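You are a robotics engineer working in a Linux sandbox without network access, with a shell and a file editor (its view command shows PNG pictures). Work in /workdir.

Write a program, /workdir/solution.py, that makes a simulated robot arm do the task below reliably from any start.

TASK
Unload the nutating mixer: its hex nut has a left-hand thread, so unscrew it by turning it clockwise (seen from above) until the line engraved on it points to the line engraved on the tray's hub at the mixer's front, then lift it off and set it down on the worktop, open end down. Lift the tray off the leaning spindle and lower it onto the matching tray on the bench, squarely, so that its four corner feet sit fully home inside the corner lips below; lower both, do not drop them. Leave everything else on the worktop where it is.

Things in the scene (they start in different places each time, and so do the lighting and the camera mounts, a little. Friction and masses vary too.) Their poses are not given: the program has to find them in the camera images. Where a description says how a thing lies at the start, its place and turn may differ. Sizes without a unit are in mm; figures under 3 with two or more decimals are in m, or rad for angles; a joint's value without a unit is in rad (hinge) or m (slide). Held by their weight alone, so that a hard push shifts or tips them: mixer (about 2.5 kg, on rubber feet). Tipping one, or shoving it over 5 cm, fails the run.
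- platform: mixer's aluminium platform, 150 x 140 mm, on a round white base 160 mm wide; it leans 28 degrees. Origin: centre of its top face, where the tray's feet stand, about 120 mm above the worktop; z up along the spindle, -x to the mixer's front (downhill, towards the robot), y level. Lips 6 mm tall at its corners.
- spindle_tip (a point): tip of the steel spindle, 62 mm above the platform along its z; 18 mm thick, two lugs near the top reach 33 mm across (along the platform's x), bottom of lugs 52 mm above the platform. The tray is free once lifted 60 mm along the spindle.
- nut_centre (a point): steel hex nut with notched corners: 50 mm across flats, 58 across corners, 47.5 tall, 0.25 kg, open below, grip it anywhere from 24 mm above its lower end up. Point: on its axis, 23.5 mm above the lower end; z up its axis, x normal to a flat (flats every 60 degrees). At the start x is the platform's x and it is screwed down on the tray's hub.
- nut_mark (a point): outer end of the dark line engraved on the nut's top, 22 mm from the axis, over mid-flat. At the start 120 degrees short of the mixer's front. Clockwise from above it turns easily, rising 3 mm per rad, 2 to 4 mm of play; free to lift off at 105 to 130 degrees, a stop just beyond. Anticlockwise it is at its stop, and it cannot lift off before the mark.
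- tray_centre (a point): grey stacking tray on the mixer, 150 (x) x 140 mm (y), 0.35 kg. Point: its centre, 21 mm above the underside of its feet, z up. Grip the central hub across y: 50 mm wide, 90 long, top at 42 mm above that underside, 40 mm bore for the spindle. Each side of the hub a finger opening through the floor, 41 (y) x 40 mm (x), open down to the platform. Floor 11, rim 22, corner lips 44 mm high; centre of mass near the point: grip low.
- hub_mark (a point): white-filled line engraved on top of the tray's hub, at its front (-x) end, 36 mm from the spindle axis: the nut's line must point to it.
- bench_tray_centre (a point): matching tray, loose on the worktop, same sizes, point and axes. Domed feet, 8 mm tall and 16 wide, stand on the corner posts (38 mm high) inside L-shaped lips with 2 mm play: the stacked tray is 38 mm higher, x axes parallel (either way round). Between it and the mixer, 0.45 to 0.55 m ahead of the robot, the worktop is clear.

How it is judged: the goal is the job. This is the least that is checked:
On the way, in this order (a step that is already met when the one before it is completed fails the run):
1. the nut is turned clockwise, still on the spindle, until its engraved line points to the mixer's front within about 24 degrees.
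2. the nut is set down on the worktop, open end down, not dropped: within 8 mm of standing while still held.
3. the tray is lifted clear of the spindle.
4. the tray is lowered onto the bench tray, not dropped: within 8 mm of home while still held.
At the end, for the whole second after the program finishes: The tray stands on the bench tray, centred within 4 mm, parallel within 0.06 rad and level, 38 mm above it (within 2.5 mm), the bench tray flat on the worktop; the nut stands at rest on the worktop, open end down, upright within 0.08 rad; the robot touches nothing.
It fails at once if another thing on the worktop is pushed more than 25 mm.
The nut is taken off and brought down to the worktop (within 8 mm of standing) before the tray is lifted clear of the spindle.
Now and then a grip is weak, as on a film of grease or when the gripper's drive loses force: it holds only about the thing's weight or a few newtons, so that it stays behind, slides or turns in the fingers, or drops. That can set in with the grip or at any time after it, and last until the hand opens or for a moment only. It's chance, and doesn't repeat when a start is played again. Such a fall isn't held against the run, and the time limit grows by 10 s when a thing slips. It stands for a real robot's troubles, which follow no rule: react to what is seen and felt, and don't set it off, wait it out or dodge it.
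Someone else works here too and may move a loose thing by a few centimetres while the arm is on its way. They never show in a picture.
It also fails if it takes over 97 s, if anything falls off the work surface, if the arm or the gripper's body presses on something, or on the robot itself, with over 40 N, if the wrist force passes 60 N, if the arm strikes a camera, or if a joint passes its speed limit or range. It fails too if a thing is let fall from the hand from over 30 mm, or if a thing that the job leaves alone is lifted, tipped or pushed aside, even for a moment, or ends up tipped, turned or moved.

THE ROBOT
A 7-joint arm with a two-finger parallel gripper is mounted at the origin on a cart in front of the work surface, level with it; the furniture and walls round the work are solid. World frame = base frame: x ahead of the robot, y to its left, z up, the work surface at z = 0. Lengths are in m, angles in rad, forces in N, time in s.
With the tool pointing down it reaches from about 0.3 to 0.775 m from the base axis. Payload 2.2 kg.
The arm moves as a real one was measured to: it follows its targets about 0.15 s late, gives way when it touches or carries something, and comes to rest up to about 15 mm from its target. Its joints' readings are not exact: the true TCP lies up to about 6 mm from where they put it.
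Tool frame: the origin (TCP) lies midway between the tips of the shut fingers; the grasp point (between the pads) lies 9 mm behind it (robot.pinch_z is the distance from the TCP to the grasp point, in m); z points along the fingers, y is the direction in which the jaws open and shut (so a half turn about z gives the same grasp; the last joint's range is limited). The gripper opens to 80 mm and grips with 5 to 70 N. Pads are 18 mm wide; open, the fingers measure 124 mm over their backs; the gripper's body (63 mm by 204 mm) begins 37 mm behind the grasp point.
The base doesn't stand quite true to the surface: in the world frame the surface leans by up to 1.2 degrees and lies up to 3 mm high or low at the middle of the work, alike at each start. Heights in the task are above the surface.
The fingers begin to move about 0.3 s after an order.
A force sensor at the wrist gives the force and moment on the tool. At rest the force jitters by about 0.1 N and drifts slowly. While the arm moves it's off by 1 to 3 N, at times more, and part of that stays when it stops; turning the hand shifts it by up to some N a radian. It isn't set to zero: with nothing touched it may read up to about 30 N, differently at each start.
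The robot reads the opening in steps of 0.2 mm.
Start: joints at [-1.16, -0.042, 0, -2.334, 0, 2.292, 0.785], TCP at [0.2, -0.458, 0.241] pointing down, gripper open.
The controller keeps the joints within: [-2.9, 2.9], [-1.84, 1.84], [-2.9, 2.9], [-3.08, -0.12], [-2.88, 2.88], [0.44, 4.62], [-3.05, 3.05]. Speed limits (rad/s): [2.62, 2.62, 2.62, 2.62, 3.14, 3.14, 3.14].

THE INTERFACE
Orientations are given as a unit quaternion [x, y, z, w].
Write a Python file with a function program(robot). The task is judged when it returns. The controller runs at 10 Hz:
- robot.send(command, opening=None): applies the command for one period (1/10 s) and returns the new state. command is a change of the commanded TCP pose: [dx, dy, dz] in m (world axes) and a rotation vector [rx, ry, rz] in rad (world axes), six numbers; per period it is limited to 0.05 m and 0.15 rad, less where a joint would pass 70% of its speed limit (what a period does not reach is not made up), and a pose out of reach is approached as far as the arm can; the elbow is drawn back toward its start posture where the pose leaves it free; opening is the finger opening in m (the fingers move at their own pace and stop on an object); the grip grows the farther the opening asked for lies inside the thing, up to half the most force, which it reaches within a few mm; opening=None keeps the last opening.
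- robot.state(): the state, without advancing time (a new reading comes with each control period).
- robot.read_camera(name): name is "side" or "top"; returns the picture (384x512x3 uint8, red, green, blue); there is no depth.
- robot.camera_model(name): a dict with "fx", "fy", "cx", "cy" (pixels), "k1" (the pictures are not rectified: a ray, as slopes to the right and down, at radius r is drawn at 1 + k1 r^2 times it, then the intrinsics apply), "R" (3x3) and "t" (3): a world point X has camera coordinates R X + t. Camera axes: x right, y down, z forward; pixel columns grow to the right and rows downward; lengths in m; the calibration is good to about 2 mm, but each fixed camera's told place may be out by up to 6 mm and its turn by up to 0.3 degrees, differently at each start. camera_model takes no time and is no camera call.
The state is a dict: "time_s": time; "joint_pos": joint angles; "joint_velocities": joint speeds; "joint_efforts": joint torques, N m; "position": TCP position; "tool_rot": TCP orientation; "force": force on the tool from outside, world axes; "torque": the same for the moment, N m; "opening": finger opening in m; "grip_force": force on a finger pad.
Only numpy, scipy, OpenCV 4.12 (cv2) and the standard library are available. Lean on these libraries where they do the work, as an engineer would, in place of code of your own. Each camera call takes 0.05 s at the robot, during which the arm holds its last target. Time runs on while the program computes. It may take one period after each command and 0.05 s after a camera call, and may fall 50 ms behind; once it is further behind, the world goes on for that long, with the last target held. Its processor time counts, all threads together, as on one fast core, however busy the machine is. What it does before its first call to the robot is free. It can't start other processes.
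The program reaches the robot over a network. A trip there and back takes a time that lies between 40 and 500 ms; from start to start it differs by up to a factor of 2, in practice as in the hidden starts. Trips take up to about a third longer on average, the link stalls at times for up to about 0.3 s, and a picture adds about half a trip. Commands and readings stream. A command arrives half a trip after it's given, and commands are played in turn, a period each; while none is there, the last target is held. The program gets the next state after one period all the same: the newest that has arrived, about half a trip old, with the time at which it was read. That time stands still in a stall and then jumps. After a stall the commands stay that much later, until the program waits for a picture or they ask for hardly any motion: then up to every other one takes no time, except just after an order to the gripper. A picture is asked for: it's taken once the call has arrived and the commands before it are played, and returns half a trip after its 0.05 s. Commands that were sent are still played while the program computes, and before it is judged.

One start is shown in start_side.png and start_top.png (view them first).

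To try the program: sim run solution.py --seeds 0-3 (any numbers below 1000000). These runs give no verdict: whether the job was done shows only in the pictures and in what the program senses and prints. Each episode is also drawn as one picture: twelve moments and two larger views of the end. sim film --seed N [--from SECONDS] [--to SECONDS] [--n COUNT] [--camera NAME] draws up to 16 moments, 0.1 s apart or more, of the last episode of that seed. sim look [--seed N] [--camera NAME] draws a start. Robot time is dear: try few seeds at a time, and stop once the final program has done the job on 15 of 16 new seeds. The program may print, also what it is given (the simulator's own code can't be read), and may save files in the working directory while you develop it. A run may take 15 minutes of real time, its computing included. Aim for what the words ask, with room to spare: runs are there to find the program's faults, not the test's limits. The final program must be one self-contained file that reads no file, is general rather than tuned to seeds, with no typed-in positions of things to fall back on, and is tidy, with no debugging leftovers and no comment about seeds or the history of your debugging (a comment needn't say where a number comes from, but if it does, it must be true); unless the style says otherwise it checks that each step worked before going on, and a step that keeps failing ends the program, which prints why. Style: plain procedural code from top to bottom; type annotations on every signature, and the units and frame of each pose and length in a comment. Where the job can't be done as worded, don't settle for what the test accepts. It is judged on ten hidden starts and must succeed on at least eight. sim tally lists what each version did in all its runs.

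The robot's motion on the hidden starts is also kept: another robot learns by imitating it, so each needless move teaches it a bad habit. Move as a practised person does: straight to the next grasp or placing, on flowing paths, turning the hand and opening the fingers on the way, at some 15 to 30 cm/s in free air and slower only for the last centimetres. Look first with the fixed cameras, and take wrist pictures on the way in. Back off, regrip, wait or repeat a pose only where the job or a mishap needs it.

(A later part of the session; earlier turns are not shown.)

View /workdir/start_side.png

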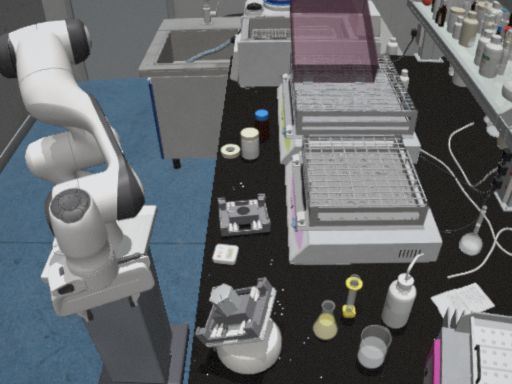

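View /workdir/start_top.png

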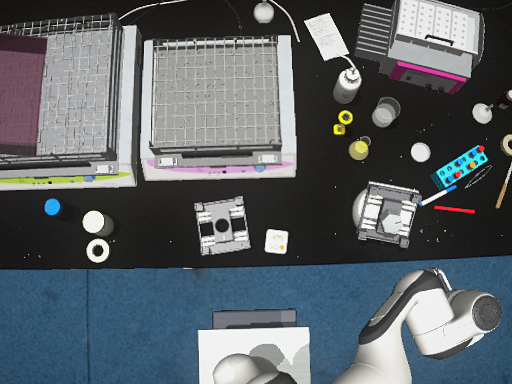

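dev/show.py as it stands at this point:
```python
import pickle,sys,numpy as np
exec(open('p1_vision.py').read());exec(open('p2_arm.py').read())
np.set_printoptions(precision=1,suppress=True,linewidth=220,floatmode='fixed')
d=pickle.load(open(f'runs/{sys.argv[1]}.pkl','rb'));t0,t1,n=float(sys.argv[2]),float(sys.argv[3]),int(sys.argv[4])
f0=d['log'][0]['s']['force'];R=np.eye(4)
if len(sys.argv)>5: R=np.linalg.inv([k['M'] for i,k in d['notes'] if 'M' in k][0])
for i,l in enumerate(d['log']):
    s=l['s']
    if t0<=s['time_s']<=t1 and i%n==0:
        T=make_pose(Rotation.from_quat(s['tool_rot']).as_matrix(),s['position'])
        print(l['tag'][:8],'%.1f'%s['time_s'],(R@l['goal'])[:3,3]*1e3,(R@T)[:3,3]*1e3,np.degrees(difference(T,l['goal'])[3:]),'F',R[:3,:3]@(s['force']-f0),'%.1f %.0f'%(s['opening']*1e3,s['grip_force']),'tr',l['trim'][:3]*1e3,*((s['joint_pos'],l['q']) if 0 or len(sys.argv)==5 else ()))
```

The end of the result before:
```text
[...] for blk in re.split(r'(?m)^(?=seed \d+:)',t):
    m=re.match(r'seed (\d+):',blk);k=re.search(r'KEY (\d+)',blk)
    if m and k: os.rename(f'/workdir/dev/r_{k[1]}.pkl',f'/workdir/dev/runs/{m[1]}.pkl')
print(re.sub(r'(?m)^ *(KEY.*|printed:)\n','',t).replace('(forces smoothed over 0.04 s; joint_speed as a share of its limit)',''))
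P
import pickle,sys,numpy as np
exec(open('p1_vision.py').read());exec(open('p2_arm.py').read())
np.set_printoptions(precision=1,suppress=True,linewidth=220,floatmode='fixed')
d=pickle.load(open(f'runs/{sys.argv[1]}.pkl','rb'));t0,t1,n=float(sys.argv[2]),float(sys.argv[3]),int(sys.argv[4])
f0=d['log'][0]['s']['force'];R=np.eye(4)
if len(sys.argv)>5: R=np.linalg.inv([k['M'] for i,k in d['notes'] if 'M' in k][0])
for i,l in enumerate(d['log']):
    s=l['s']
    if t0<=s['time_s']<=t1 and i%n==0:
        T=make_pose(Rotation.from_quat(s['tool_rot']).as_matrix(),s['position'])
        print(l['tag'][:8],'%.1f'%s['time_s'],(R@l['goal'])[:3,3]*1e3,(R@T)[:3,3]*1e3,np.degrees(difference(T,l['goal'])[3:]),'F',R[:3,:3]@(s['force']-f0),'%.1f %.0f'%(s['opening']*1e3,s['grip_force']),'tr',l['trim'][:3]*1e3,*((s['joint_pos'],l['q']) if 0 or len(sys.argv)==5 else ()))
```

```bash
cd /workdir/dev; ls runs; python3 show.py 18 0 9 2; echo; python3 show.py 19 0 9 2; cd ..; sim tally | tail -30
```

```text
0.pkl
1.pkl
10.pkl
11.pkl
12.pkl
13.pkl
14.pkl
15.pkl
16.pkl
17.pkl
18.pkl
19.pkl
2.pkl
3.pkl
4.pkl
5.pkl
6.pkl
7.pkl
8.pkl
9.pkl
reach_fo 0.8 [ 200.8 -456.6  240.3] [ 199.6 -458.3  240.2] [ 0.1  0.1 -0.4] F [0.0 0.0 0.0] 80.6 0 tr [ 0.0  0.0 -0.0] [-1.2 -0.0  0.0 -2.3 -0.0  2.3  0.8] [-1.2 -0.0  0.0 -2.3  0.0  2.3  0.8]
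reach_fo 1.0 [ 211.9 -441.1  241.5] [ 200.2 -457.9  240.1] [ 1.3  1.0 -4.1] F [-0.3 -0.6  0.5] 80.6 0 tr [ 0.0  0.0 -0.0] [-1.2 -0.0  0.0 -2.3 -0.0  2.3  0.8] [-1.1 -0.1  0.0 -2.4  0.0  2.3  0.7]
reach_fo 1.2 [ 237.3 -405.4  244.1] [ 208.7 -449.7  237.7] [  3.6   2.9 -10.5] F [ 0.6 -0.9  0.9] 80.1 0 tr [ 0.0  0.0 -0.0] [-1.1 -0.1  0.0 -2.4  0.0  2.3  0.8] [-1.1 -0.2  0.0 -2.5  0.0  2.4  0.6]
reach_fo 1.4 [ 268.4 -361.7  247.4] [ 233.0 -421.1  238.1] [  4.7   3.6 -14.4] F [ 1.0 -1.5 -0.9] 79.9 0 tr [ 0.0  0.0 -0.0] [-1.1 -0.1  0.0 -2.4  0.0  2.4  0.7] [-1.0 -0.3  0.1 -2.6  0.1  2.5  0.5]
reach_fo 1.6 [ 299.7 -317.8  250.7] [ 264.6 -376.7  243.2] [  4.7   3.5 -15.2] F [-1.3  1.3 -0.6] 79.9 0 tr [ 0.0  0.0 -0.0] [-1.0 -0.2  0.1 -2.6  0.1  2.5  0.6] [-0.9 -0.3  0.1 -2.7  0.1  2.6  0.4]
reach_fo 1.8 [ 331.0 -274.0  254.0] [ 293.2 -333.9  248.0] [  4.7   3.5 -15.9] F [-1.8 -2.0 -0.8] 79.9 0 tr [ 0.0  0.0 -0.0] [-0.9 -0.3  0.1 -2.7  0.1  2.6  0.5] [-0.8 -0.4  0.1 -2.8  0.2  2.7  0.3]
reach_fo 2.0 [ 362.3 -230.1  257.3] [ 325.2 -289.1  252.5] [  4.4   3.2 -15.6] F [-0.0 -2.5  1.0] 79.9 0 tr [ 0.0  0.0 -0.0] [-0.8 -0.4  0.1 -2.7  0.2  2.6  0.3] [-0.7 -0.4  0.1 -2.8  0.2  2.7  0.2]
reach_fo 2.2 [ 392.7 -187.4  259.6] [ 356.9 -246.0  257.2] [  4.1   2.9 -15.4] F [-2.3 -2.9 -0.8] 79.9 0 tr [ 0.0  0.0 -0.0] [-0.7 -0.4  0.1 -2.8  0.2  2.7  0.2] [-0.5 -0.4  0.1 -2.8  0.3  2.8  0.1]
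reach_fo 2.3 [ 414.8 -156.9  250.9] [ 370.1 -227.9  259.1] [  5.1   3.5 -18.5] F [ 1.3 -0.4  3.1] 79.9 0 tr [ 0.0  0.0 -0.0] [-0.6 -0.4  0.1 -2.8  0.2  2.8  0.2] [-0.4 -0.4  0.1 -2.8  0.3  2.9 -0.0]
reach_fo 2.6 [ 425.6 -147.2  226.8] [ 402.2 -174.9  256.7] [ 1.9  1.4 -8.3] F [0.9 0.9 0.1] 79.9 0 tr [ 0.0  0.0 -0.0] [-0.5 -0.4  0.1 -2.8  0.3  2.9  0.1] [-0.3 -0.3  0.0 -2.8  0.3  3.0 -0.1]
reach_fo 2.8 [ 433.1 -148.2  203.5] [ 406.3 -172.1  254.5] [ 0.7  0.9 -5.7] F [ 0.5 -1.3  1.8] 79.9 0 tr [ 0.0  0.0 -0.0] [-0.5 -0.4  0.1 -2.8  0.3  2.9  0.0] [-0.2 -0.2 -0.1 -2.8  0.4  3.1 -0.2]
reach_fo 3.0 [ 439.9 -149.7  189.6] [ 420.2 -149.3  235.9] [-0.2 -0.3 -1.5] F [ 0.6 -1.1 -1.2] 79.9 0 tr [ 0.0  0.0 -0.0] [-0.3 -0.3  0.1 -2.8  0.3  3.0 -0.0] [-0.0 -0.1 -0.2 -2.8  0.5  3.2 -0.3]
reach_fo 3.2 [ 444.7 -150.8  180.3] [ 427.1 -149.8  211.6] [-0.4 -0.4 -0.6] F [-0.0 -1.2  0.5] 79.9 0 tr [0.6 0.1 0.2] [-0.2 -0.2 -0.0 -2.8  0.4  3.1 -0.1] [ 0.1 -0.1 -0.3 -2.7  0.7  3.2 -0.4]
reach_fo 3.4 [ 447.1 -151.3  175.7] [ 434.8 -152.3  194.3] [-0.0  0.1 -0.3] F [ 0.6 -0.6 -0.2] 79.9 0 tr [1.4 0.9 0.4] [-0.1 -0.1 -0.2 -2.8  0.4  3.2 -0.2] [ 0.2 -0.0 -0.4 -2.7  0.9  3.2 -0.5]
reach_fo 3.6 [ 447.4 -151.4  175.0] [ 440.6 -153.0  183.7] [ 0.6  0.3 -0.1] F [-0.0 -1.3 -0.0] 79.9 0 tr [2.0 1.8 0.7] [ 0.1 -0.1 -0.3 -2.8  0.6  3.2 -0.3] [ 0.2 -0.0 -0.4 -2.7  0.9  3.2 -0.6]
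finish_c 3.8 [ 447.4 -151.4  175.0] [ 444.9 -150.5  177.6] [0.9 0.4 0.4] F [ 0.1 -1.5 -0.3] 79.9 0 tr [2.3 2.2 0.8] [ 0.2 -0.1 -0.4 -2.7  0.8  3.2 -0.5] [ 0.2 -0.0 -0.4 -2.7  0.9  3.2 -0.6]
finish_c 4.0 [ 447.4 -151.4  175.0] [ 446.9 -147.8  174.7] [0.8 0.6 0.7] F [ 0.3 -0.5 -0.1] 79.9 0 tr [2.3 2.2 0.8] [ 0.3 -0.0 -0.4 -2.7  0.8  3.2 -0.5] [ 0.2 -0.0 -0.4 -2.7  0.9  3.2 -0.6]
finish_c 4.2 [ 447.4 -151.4  175.0] [ 447.0 -148.1  174.7] [0.7 0.5 0.7] F [ 0.8 -0.9 -0.6] 79.3 0 tr [2.3 2.2 0.8] [ 0.3 -0.0 -0.4 -2.7  0.8  3.2 -0.5] [ 0.2 -0.0 -0.3 -2.7  0.9  3.2 -0.6]
finish_c 4.4 [ 447.4 -151.4  175.0] [ 447.8 -153.4  176.6] [0.4 0.2 0.3] F [ 2.0 -6.9  0.2] 61.9 3 tr [2.3 2.2 0.8] [ 0.3 -0.0 -0.4 -2.7  0.9  3.2 -0.5] [ 0.2 -0.0 -0.3 -2.7  0.9  3.2 -0.6]
finish_c 4.6 [ 447.4 -151.4  175.0] [ 448.9 -158.5  177.8] [ 0.1  0.1 -0.1] F [ 0.5 -8.3  3.1] 50.2 35 tr [2.3 2.2 0.8] [ 0.2 -0.0 -0.4 -2.7  0.9  3.2 -0.5] [ 0.2 -0.0 -0.3 -2.7  0.9  3.2 -0.6]
unscrew 4.8 [ 448.9 -158.4  177.8] [ 448.8 -158.3  177.8] [-0.2  0.1  0.4] F [ 1.2 -9.1  1.4] 50.2 35 tr [2.3 2.2 0.8] [ 0.2 -0.0 -0.4 -2.7  0.9  3.2 -0.5] [ 0.1 -0.0 -0.3 -2.7  0.9  3.2 -0.5]
unscrew 5.0 [ 448.7 -158.3  178.0] [ 448.7 -158.2  177.8] [-2.6  0.6  5.2] F [ 1.9 -9.2  0.9] 50.2 35 tr [2.3 2.2 0.8] [ 0.2 -0.0 -0.4 -2.7  0.9  3.2 -0.5] [ 0.1 -0.0 -0.3 -2.7  0.9  3.2 -0.4]
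unscrew 5.2 [ 448.5 -158.3  178.7] [ 449.3 -158.7  178.4] [-8.1  1.8 15.7] F [ 0.7 -7.0 -5.8] 50.2 35 tr [2.3 2.2 0.8] [ 0.2 -0.0 -0.4 -2.7  0.9  3.2 -0.5] [ 0.1 -0.0 -0.3 -2.7  0.9  3.2 -0.2]
unscrew 5.4 [ 448.5 -158.6  179.5] [ 449.7 -158.6  178.6] [-12.9   2.9  25.0] F [-1.1 -2.3 -3.7] 50.2 35 tr [2.3 2.2 0.8] [ 0.1 -0.0 -0.3 -2.7  0.9  3.2 -0.5] [ 0.1 -0.0 -0.2 -2.7  0.9  3.2  0.0]
unscrew 5.6 [ 448.6 -158.1  180.3] [ 450.2 -158.0  178.7] [-15.0   3.4  29.0] F [-0.1 -3.1 -1.6] 50.2 35 tr [2.3 2.2 0.8] [ 0.1 -0.0 -0.3 -2.7  0.8  3.2 -0.3] [ 0.0 -0.0 -0.2 -2.7  0.8  3.2  0.3]
unscrew 5.8 [ 448.2 -157.7  181.0] [ 450.4 -157.6  178.8] [-15.5   3.6  29.9] F [-2.5 -1.6  1.0] 50.2 35 tr [2.3 2.2 0.8] [ 0.1 -0.0 -0.3 -2.7  0.8  3.2 -0.0] [-0.0 -0.0 -0.2 -2.7  0.8  3.2  0.6]
unscrew 6.0 [ 448.3 -157.5  181.9] [ 451.0 -157.4  179.4] [-15.6   3.7  30.0] F [-2.3  0.1  2.0] 50.2 35 tr [2.3 2.2 0.8] [ 0.0 -0.0 -0.2 -2.7  0.8  3.2  0.2] [-0.0 -0.0 -0.2 -2.7  0.8  3.2  0.8]
unscrew 6.2 [ 448.4 -157.5  182.7] [ 451.3 -157.3  180.5] [-15.7   3.6  30.1] F [-1.4  0.8  0.2] 50.2 35 tr [2.3 2.2 0.8] [-0.0 -0.0 -0.2 -2.7  0.8  3.2  0.5] [-0.1 -0.0 -0.1 -2.7  0.8  3.2  1.1]
unscrew 6.4 [ 448.4 -157.1  183.5] [ 451.8 -156.9  181.5] [-15.8   3.6  30.0] F [-3.2 -1.0  2.2] 50.2 35 tr [2.3 2.2 0.8] [-0.0 -0.0 -0.2 -2.7  0.8  3.2  0.8] [-0.1 -0.1 -0.1 -2.7  0.8  3.2  1.3]
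unscrew 6.6 [ 448.7 -157.0  184.4] [ 452.2 -156.9  182.6] [-14.5   3.2  27.2] F [-0.7 -1.8  1.1] 50.2 35 tr [2.3 2.2 0.8] [-0.1 -0.0 -0.1 -2.7  0.8  3.2  1.0] [-0.1 -0.1 -0.1 -2.7  0.8  3.2  1.6]
unscrew 6.8 [ 449.0 -157.1  184.8] [ 452.4 -157.0  183.6] [-10.2   2.2  18.7] F [-1.3  1.5  0.4] 50.2 35 tr [2.3 2.2 0.8] [-0.1 -0.0 -0.1 -2.7  0.7  3.2  1.3] [-0.1 -0.1 -0.1 -2.7  0.8  3.2  1.6]
carry_nu 7.0 [ 449.0 -157.1  185.1] [ 452.5 -157.1  184.3] [-5.0  0.9  8.4] F [-3.2 -0.8 -0.0] 50.2 35 tr [2.3 2.2 0.8] [-0.1 -0.0 -0.1 -2.7  0.7  3.2  1.5] [-0.1 -0.1 -0.1 -2.7  0.8  3.2  1.7]
carry_nu 7.2 [ 448.2 -156.9  186.7] [ 452.7 -157.3  184.8] [-2.0  0.2  2.5] F [-2.4  0.1  1.2] 50.2 35 tr [1.7 2.2 0.7] [-0.2 -0.0 -0.1 -2.7  0.7  3.2  1.6] [-0.1 -0.1 -0.1 -2.7  0.7  3.2  1.7]
carry_nu 7.4 [ 446.2 -156.5  190.5] [ 452.8 -157.4  185.0] [-1.2 -0.0  0.9] F [-1.6 -1.0  0.6] 50.2 35 tr [0.6 2.3 0.7] [-0.2 -0.0 -0.1 -2.7  0.7  3.2  1.7] [-0.2 -0.1 -0.1 -2.7  0.7  3.1  1.7]
carry_nu 7.6 [ 442.5 -155.6  197.7] [ 452.5 -157.3  185.2] [-1.1  0.0  0.6] F [ 0.4 -1.4 -1.7] 50.2 35 tr [-0.4  2.4  0.6] [-0.2 -0.0 -0.1 -2.7  0.7  3.2  1.7] [-0.2 -0.1 -0.0 -2.8  0.6  3.1  1.8]
carry_nu 7.8 [ 437.4 -152.9  214.4] [ 450.8 -156.7  185.7] [-1.0  0.0  0.1] F [ 0.4 -2.3 -3.0] 50.2 35 tr [-1.3  2.4  0.6] [-0.2 -0.1 -0.1 -2.7  0.7  3.2  1.7] [-0.3 -0.2  0.0 -2.8  0.4  3.1  1.9]
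carry_nu 8.0 [ 436.5 -137.5  233.5] [ 447.7 -155.8  190.7] [ 0.4 -0.9 -4.6] F [ 1.2 -1.3 -3.0] 50.2 35 tr [-2.0  2.4  0.9] [-0.2 -0.1 -0.1 -2.7  0.6  3.2  1.8] [-0.3 -0.3  0.1 -2.8  0.4  3.0  1.9]
carry_nu 8.2 [ 442.0 -103.7  240.8] [ 443.4 -149.0  203.4] [  3.7  -2.8 -15.1] F [ 0.2 -1.1 -4.1] 50.2 35 tr [-2.0  2.4  0.9] [-0.2 -0.1 -0.0 -2.8  0.5  3.1  1.9] [-0.3 -0.3  0.1 -2.8  0.3  2.9  1.8]
carry_nu 8.4 [449.3 -62.2 240.8] [ 439.7 -137.8  224.7] [  6.1  -4.5 -24.8] F [-0.4 -1.9 -3.3] 50.2 35 tr [-2.0  2.4  0.9] [-0.3 -0.2  0.0 -2.8  0.4  3.0  1.9] [-0.2 -0.3  0.1 -2.8  0.3  2.8  1.7]
carry_nu 8.6 [456.6 -20.4 240.3] [ 441.2 -109.7  241.4] [  6.9  -6.0 -30.3] F [ 1.1 -0.4 -2.4] 50.2 35 tr [-2.0  2.4  0.9] [-0.2 -0.3  0.0 -2.8  0.3  2.9  1.9] [-0.1 -0.3  0.1 -2.7  0.2  2.7  1.6]
carry_nu 8.8 [464.0  21.1 231.8] [443.3 -68.8 240.1] [  7.0  -5.9 -31.6] F [ 2.2  0.1 -4.5] 50.2 35 tr [-2.0  2.4  0.9] [-0.2 -0.3  0.0 -2.8  0.3  2.8  1.8] [-0.0 -0.2  0.1 -2.6  0.2  2.7  1.5]
carry_nu 9.0 [471.2  62.4 207.7] [447.9 -32.7 239.5] [  7.4  -6.3 -33.8] F [ 1.5 -0.4 -2.6] 50.2 35 tr [-2.0  2.4  0.9] [-0.1 -0.3  0.0 -2.7  0.3  2.8  1.7] [ 0.0 -0.1  0.1 -2.6  0.2  2.6  1.3]

reach_fo 0.8 [ 200.9 -456.7  240.3] [ 199.6 -458.3  240.2] [ 0.1  0.1 -0.4] F [0.0 0.0 0.0] 80.6 0 tr [-0.0  0.0 -0.0] [-1.2 -0.0  0.0 -2.3 -0.0  2.3  0.8] [-1.2 -0.0  0.0 -2.3  0.0  2.3  0.8]
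reach_fo 1.0 [ 212.5 -441.6  241.4] [ 200.5 -457.7  240.0] [ 1.4  1.1 -4.3] F [0.4 0.2 0.2] 80.6 0 tr [-0.0 -0.0  0.0] [-1.2 -0.0  0.0 -2.3 -0.0  2.3  0.8] [-1.1 -0.1  0.0 -2.4  0.0  2.3  0.7]
reach_fo 1.2 [ 239.3 -406.9  244.1] [ 210.7 -448.9  237.7] [  3.6   2.9 -10.7] F [ 0.1 -2.1  0.5] 79.9 0 tr [-0.0 -0.0  0.0] [-1.1 -0.1  0.0 -2.4  0.0  2.3  0.7] [-1.1 -0.2  0.0 -2.5  0.0  2.4  0.6]
reach_fo 1.4 [ 272.0 -364.4  247.3] [ 237.6 -419.5  238.6] [  4.6   3.4 -14.5] F [ 0.2 -1.4 -3.8] 79.9 0 tr [-0.0 -0.0  0.0] [-1.1 -0.1  0.0 -2.5  0.0  2.4  0.7] [-1.0 -0.3  0.1 -2.6  0.1  2.5  0.5]
reach_fo 1.6 [ 304.9 -321.7  250.6] [ 270.7 -375.9  244.0] [  4.6   3.3 -15.3] F [1.0 0.9 0.6] 79.9 0 tr [-0.0 -0.0  0.0] [-1.0 -0.2  0.1 -2.6  0.1  2.5  0.5] [-0.9 -0.3  0.1 -2.7  0.2  2.6  0.3]
reach_fo 1.8 [ 337.9 -279.0  253.8] [ 302.2 -332.6  248.9] [  4.4   3.2 -15.5] F [ 0.1 -1.1 -1.5] 79.9 0 tr [-0.0 -0.0  0.0] [-0.9 -0.3  0.1 -2.7  0.1  2.6  0.4] [-0.8 -0.4  0.1 -2.7  0.2  2.7  0.2]
reach_fo 2.0 [ 370.8 -236.3  257.1] [ 334.6 -290.9  253.2] [  4.2   3.0 -15.7] F [ 2.2 -0.2  0.5] 79.9 0 tr [-0.0 -0.0  0.0] [-0.8 -0.3  0.1 -2.7  0.2  2.7  0.3] [-0.6 -0.4  0.1 -2.8  0.3  2.8  0.1]
reach_fo 2.2 [ 399.5 -199.0  255.4] [ 367.3 -249.1  257.3] [  3.7   2.5 -14.4] F [-0.8  1.0 -0.2] 79.9 0 tr [-0.0 -0.0  0.0] [-0.7 -0.4  0.1 -2.8  0.2  2.8  0.1] [-0.5 -0.4  0.1 -2.8  0.3  2.9 -0.1]
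reach_fo 2.4 [ 416.0 -179.9  237.8] [ 394.2 -208.1  255.1] [ 2.1  1.6 -9.1] F [-1.0  0.7 -0.4] 79.9 0 tr [-0.0 -0.0  0.0] [-0.5 -0.4  0.1 -2.8  0.3  2.9  0.0] [-0.4 -0.3  0.0 -2.8  0.4  3.0 -0.2]
reach_fo 2.6 [ 424.2 -177.7  211.7] [ 409.9 -184.0  242.4] [ 0.4  0.1 -3.2] F [-1.8  0.5 -1.8] 79.9 0 tr [-0.0 -0.0  0.0] [-0.4 -0.3  0.0 -2.8  0.3  3.0 -0.1] [-0.3 -0.2 -0.1 -2.8  0.5  3.1 -0.3]
reach_fo 2.8 [ 431.5 -179.4  193.6] [ 418.2 -180.4  219.1] [-0.4 -0.5 -1.0] F [ 0.4  0.5 -1.0] 79.9 0 tr [-0.0 -0.0  0.0] [-0.3 -0.2 -0.1 -2.8  0.4  3.1 -0.2] [-0.1 -0.1 -0.2 -2.8  0.6  3.1 -0.4]
reach_fo 3.0 [ 437.2 -180.8  182.3] [ 425.5 -182.1  197.8] [ 0.0 -0.0 -0.5] F [-0.4  0.5  0.0] 79.9 0 tr [0.5 0.5 0.2] [-0.1 -0.1 -0.2 -2.8  0.5  3.1 -0.3] [ 0.0 -0.1 -0.3 -2.7  0.8  3.1 -0.5]
reach_fo 3.2 [ 440.8 -181.7  175.2] [ 432.8 -181.9  185.0] [ 0.7  0.2 -0.1] F [0.3 0.4 0.1] 79.9 0 tr [1.4 1.3 0.6] [ 0.0 -0.1 -0.3 -2.7  0.7  3.1 -0.5] [ 0.1 -0.0 -0.3 -2.7  1.0  3.1 -0.7]
reach_fo 3.4 [ 441.9 -181.9  173.0] [ 438.7 -179.3  177.4] [0.8 0.2 0.4] F [ 0.4  1.1 -1.0] 79.9 0 tr [2.0 1.5 0.9] [ 0.1 -0.0 -0.4 -2.7  0.9  3.1 -0.6] [ 0.1 -0.0 -0.3 -2.7  1.0  3.1 -0.7]
start_cl 3.6 [ 442.0 -181.9  172.9] [ 441.1 -179.3  173.2] [0.6 0.3 0.6] F [ 0.1  0.2 -0.1] 79.9 0 tr [2.1 0.8 1.0] [ 0.1 -0.0 -0.4 -2.7  1.0  3.1 -0.7] [ 0.0 -0.0 -0.3 -2.7  1.0  3.1 -0.7]
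finish_c 3.8 [ 442.0 -181.9  172.9] [ 442.1 -178.0  172.9] [0.6 0.2 0.6] F [-0.2  0.5  0.0] 79.9 0 tr [2.1 0.8 1.0] [ 0.1 -0.0 -0.3 -2.7  1.0  3.1 -0.7] [ 0.0 -0.0 -0.3 -2.7  1.0  3.1 -0.7]
finish_c 4.0 [ 442.0 -181.9  172.9] [ 442.3 -179.4  173.7] [0.3 0.1 0.4] F [ 0.4 -2.1 -0.9] 70.0 2 tr [2.1 0.8 1.0] [ 0.1 -0.0 -0.3 -2.7  1.0  3.1 -0.7] [ 0.0 -0.0 -0.2 -2.7  1.0  3.1 -0.7]
finish_c 4.2 [ 442.0 -181.9  172.9] [ 443.7 -187.6  176.1] [-0.3 -0.2 -0.1] F [ 1.8 -5.6  1.3] 50.2 11 tr [2.1 0.8 1.0] [ 0.1 -0.0 -0.3 -2.7  1.0  3.1 -0.7] [ 0.0 -0.0 -0.2 -2.7  1.0  3.1 -0.7]
unscrew 4.4 [ 444.1 -188.1  176.2] [ 444.1 -188.1  176.1] [-0.6 -0.2  0.3] F [-0.4 -5.8  1.9] 50.0 35 tr [2.1 0.8 1.0] [ 0.0 -0.0 -0.3 -2.7  1.0  3.1 -0.7] [-0.0 -0.0 -0.2 -2.7  1.0  3.1 -0.7]
unscrew 4.6 [ 444.1 -188.1  176.5] [ 445.1 -188.8  176.9] [-3.0  0.4  4.9] F [-4.7 -1.1 -0.9] 50.0 35 tr [2.1 0.8 1.0] [ 0.0 -0.0 -0.3 -2.7  1.0  3.1 -0.7] [-0.0 -0.0 -0.2 -2.7  1.0  3.1 -0.6]
unscrew 4.8 [ 444.8 -188.5  177.6] [ 446.3 -188.7  177.6] [-6.5  1.3 11.7] F [-2.8 -0.5 -2.1] 50.0 35 tr [2.1 0.8 1.0] [ 0.0 -0.0 -0.3 -2.7  1.0  3.1 -0.6] [-0.0 -0.0 -0.2 -2.7  0.9  3.1 -0.4]
unscrew 5.0 [ 445.2 -188.1  178.6] [ 447.2 -188.4  177.8] [-8.3  1.8 15.3] F [-4.0  0.4  1.9] 50.0 35 tr [2.1 0.8 1.0] [-0.0 -0.0 -0.2 -2.7  0.9  3.1 -0.4] [-0.1 -0.0 -0.2 -2.7  0.9  3.1 -0.1]
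unscrew 5.2 [ 444.5 -188.0  179.1] [ 446.3 -188.5  177.6] [-8.7  2.1 16.0] F [-3.3 -1.5  1.3] 50.0 35 tr [2.1 0.8 1.0] [-0.0 -0.0 -0.2 -2.7  0.9  3.1 -0.1] [-0.1 -0.0 -0.2 -2.7  0.9  3.1  0.2]
unscrew 5.4 [ 444.2 -188.2  179.8] [ 446.5 -189.1  178.1] [-8.8  2.1 16.1] F [-2.0 -1.3  2.1] 50.0 35 tr [2.1 0.8 1.0] [-0.1 -0.0 -0.2 -2.7  0.9  3.1  0.1] [-0.1 -0.0 -0.2 -2.7  0.9  3.1  0.4]
unscrew 5.6 [ 444.1 -188.5  180.6] [ 446.6 -189.6  179.2] [-8.9  2.1 16.1] F [-3.5 -0.3  0.5] 50.0 35 tr [2.1 0.8 1.0] [-0.1 -0.0 -0.2 -2.7  0.9  3.1  0.4] [-0.1 -0.0 -0.2 -2.7  0.9  3.1  0.7]
unscrew 5.8 [ 443.9 -188.7  181.4] [ 446.5 -189.9  180.0] [-9.0  2.1 16.1] F [-3.1 -1.7  1.5] 50.0 35 tr [2.1 0.8 1.0] [-0.1 -0.0 -0.2 -2.7  0.9  3.1  0.6] [-0.1 -0.0 -0.1 -2.7  0.9  3.1  0.9]
unscrew 6.0 [ 443.7 -188.9  182.1] [ 446.2 -190.4  180.8] [-9.0  2.1 16.0] F [-3.0 -0.9  1.8] 50.0 35 tr [2.1 0.8 1.0] [-0.1 -0.0 -0.1 -2.7  0.9  3.1  0.9] [-0.1 -0.0 -0.1 -2.7  0.9  3.1  1.2]
unscrew 6.2 [ 443.5 -189.2  182.7] [ 445.9 -191.0  181.5] [-7.8  1.8 13.4] F [-3.2 -0.8 -0.3] 50.0 35 tr [2.1 0.8 1.0] [-0.1 -0.0 -0.1 -2.7  0.8  3.1  1.2] [-0.2 -0.0 -0.1 -2.7  0.9  3.1  1.4]
unscrew 6.4 [ 443.2 -189.5  182.9] [ 445.3 -191.3  181.9] [-4.6  1.1  7.1] F [-2.9 -1.4  1.6] 50.0 35 tr [2.1 0.8 1.0] [-0.2 -0.0 -0.1 -2.7  0.8  3.1  1.4] [-0.2 -0.0 -0.1 -2.7  0.9  3.1  1.5]
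carry_nu 6.6 [ 443.0 -189.6  183.1] [ 444.9 -191.5  182.1] [-2.0  0.4  1.9] F [-3.8  0.7  1.5] 50.0 35 tr [2.1 0.8 1.0] [-0.2 -0.0 -0.1 -2.7  0.8  3.1  1.5] [-0.2 -0.0 -0.1 -2.7  0.9  3.1  1.5]
carry_nu 6.8 [ 442.2 -189.4  184.7] [ 444.8 -191.5  182.2] [-1.3  0.2  0.5] F [-2.6 -0.5  0.3] 50.0 35 tr [1.9 1.1 1.1] [-0.2 -0.0 -0.1 -2.7  0.8  3.1  1.5] [-0.2 -0.0 -0.1 -2.7  0.8  3.1  1.5]
carry_nu 7.0 [ 440.3 -188.9  188.5] [ 444.6 -191.3  182.4] [-1.3  0.2  0.4] F [-0.8 -1.2 -2.2] 50.0 35 tr [1.5 1.6 1.3] [-0.2 -0.0 -0.1 -2.7  0.8  3.1  1.5] [-0.2 -0.1 -0.1 -2.7  0.8  3.1  1.6]
carry_nu 7.2 [ 436.6 -188.1  195.8] [ 443.7 -190.6  183.6] [-1.4  0.3  0.4] F [-0.9 -0.8 -3.2] 50.0 35 tr [1.2 2.1 1.4] [-0.2 -0.0 -0.1 -2.7  0.8  3.1  1.6] [-0.2 -0.1 -0.1 -2.7  0.7  3.1  1.6]
carry_nu 7.4 [ 431.6 -185.0  212.5] [ 441.8 -189.0  189.5] [-1.0  0.1 -0.0] F [-0.2 -0.4 -3.4] 50.0 35 tr [1.0 2.3 1.2] [-0.2 -0.1 -0.1 -2.7  0.7  3.1  1.6] [-0.3 -0.2 -0.0 -2.8  0.5  3.1  1.8]
carry_nu 7.6 [ 431.1 -166.8  231.5] [ 440.0 -181.0  203.8] [ 1.0 -0.9 -4.0] F [-0.1 -0.1 -4.5] 50.0 35 tr [0.2 1.9 0.9] [-0.2 -0.1 -0.1 -2.7  0.6  3.1  1.7] [-0.3 -0.2  0.0 -2.8  0.4  3.0  1.8]
carry_nu 7.8 [ 437.2 -126.6  238.9] [ 436.1 -166.7  223.6] [  3.3  -2.2 -11.1] F [-0.9 -2.5 -2.9] 50.0 35 tr [0.2 1.9 0.9] [-0.3 -0.2 -0.0 -2.8  0.5  3.0  1.8] [-0.3 -0.3  0.0 -2.8  0.3  2.9  1.8]
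carry_nu 8.0 [445.3 -77.1 238.9] [ 439.7 -130.5  237.9] [  3.8  -3.2 -15.6] F [ 0.6 -2.3 -2.2] 50.0 35 tr [0.2 1.9 0.9] [-0.3 -0.3  0.0 -2.8  0.4  2.9  1.8] [-0.2 -0.3  0.1 -2.8  0.3  2.8  1.7]
carry_nu 8.2 [453.4 -28.0 234.6] [444.9 -80.5 239.0] [  3.8  -3.5 -16.5] F [ 1.2 -1.5 -2.0] 50.0 35 tr [0.2 1.9 0.9] [-0.2 -0.3  0.0 -2.8  0.3  2.8  1.7] [-0.1 -0.3  0.1 -2.7  0.2  2.7  1.6]
carry_nu 8.4 [461.3  19.7 218.1] [449.2 -31.4 234.9] [  3.7  -3.6 -16.4] F [-2.0 -0.7 -1.9] 50.0 35 tr [0.2 1.9 0.9] [-0.1 -0.3  0.1 -2.7  0.3  2.8  1.6] [-0.1 -0.2  0.1 -2.7  0.2  2.7  1.5]
carry_nu 8.6 [469.0  66.3 192.8] [457.1  15.1 223.2] [  3.6  -4.3 -16.1] F [ 1.2  0.1 -0.9] 50.0 35 tr [0.2 1.9 0.9] [-0.1 -0.2  0.1 -2.7  0.2  2.7  1.5] [-0.0 -0.1  0.1 -2.6  0.2  2.7  1.4]
carry_nu 8.8 [476.6 112.8 166.4] [465.3  61.8 198.3] [  3.6  -4.6 -16.0] F [-0.0 -1.6 -0.7] 50.0 35 tr [0.2 1.9 0.9] [ 0.0 -0.1  0.1 -2.6  0.2  2.7  1.4] [ 0.1  0.0  0.2 -2.5  0.1  2.7  1.3]
carry_nu 9.0 [484.0 157.3 139.4] [473.8 109.1 170.8] [  3.6  -4.4 -15.3] F [-2.2 -1.0 -3.9] 50.0 35 tr [0.2 1.9 0.9] [ 0.1  0.0  0.2 -2.5  0.1  2.7  1.3] [ 0.1  0.2  0.2 -2.4  0.0  2.6  1.2]
version 1, dev/grab.py: 1 runs, on seeds 0; peak wrist force 0 N, highest fall 0 mm, largest shift of a thing to be left alone 0 mm
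version 2, dev/grab.py: 52 runs, on seeds 0-11,20-59; peak wrist force 0 N, highest fall 0 mm, largest shift of a thing to be left alone 0 mm
version 3, dev/e1.py: 2 runs, on seeds 4-5; peak wrist force 14 N, highest fall 0 mm, largest shift of a thing to be left alone 0 mm
version 4, dev/logged.py: 4 runs, on seeds 0-3; peak wrist force 62 N, highest fall 0 mm, largest shift of a thing to be left alone 0 mm
version 5, dev/logged.py: 12 runs, on seeds 0-11; peak wrist force 60 N, highest fall 0 mm, largest shift of a thing to be left alone 0 mm
version 6, dev/logged.py: 1 runs, on seeds 8; peak wrist force 20 N, highest fall 0 mm, largest shift of a thing to be left alone 0 mm
version 7, dev/logged.py: 1 runs, on seeds 8; peak wrist force 26 N, highest fall 0 mm, largest shift of a thing to be left alone 0 mm
version 8, dev/logged.py: 4 runs, on seeds 0,2,7,12; peak wrist force 17 N, highest fall 2 mm, largest shift of a thing to be left alone 0 mm
version 9, dev/logged.py: 8 runs, on seeds 0,13-19; peak wrist force 31 N, highest fall 759 mm, largest shift of a thing to be left alone 922 mm
The program as it stands hasn't run.
```

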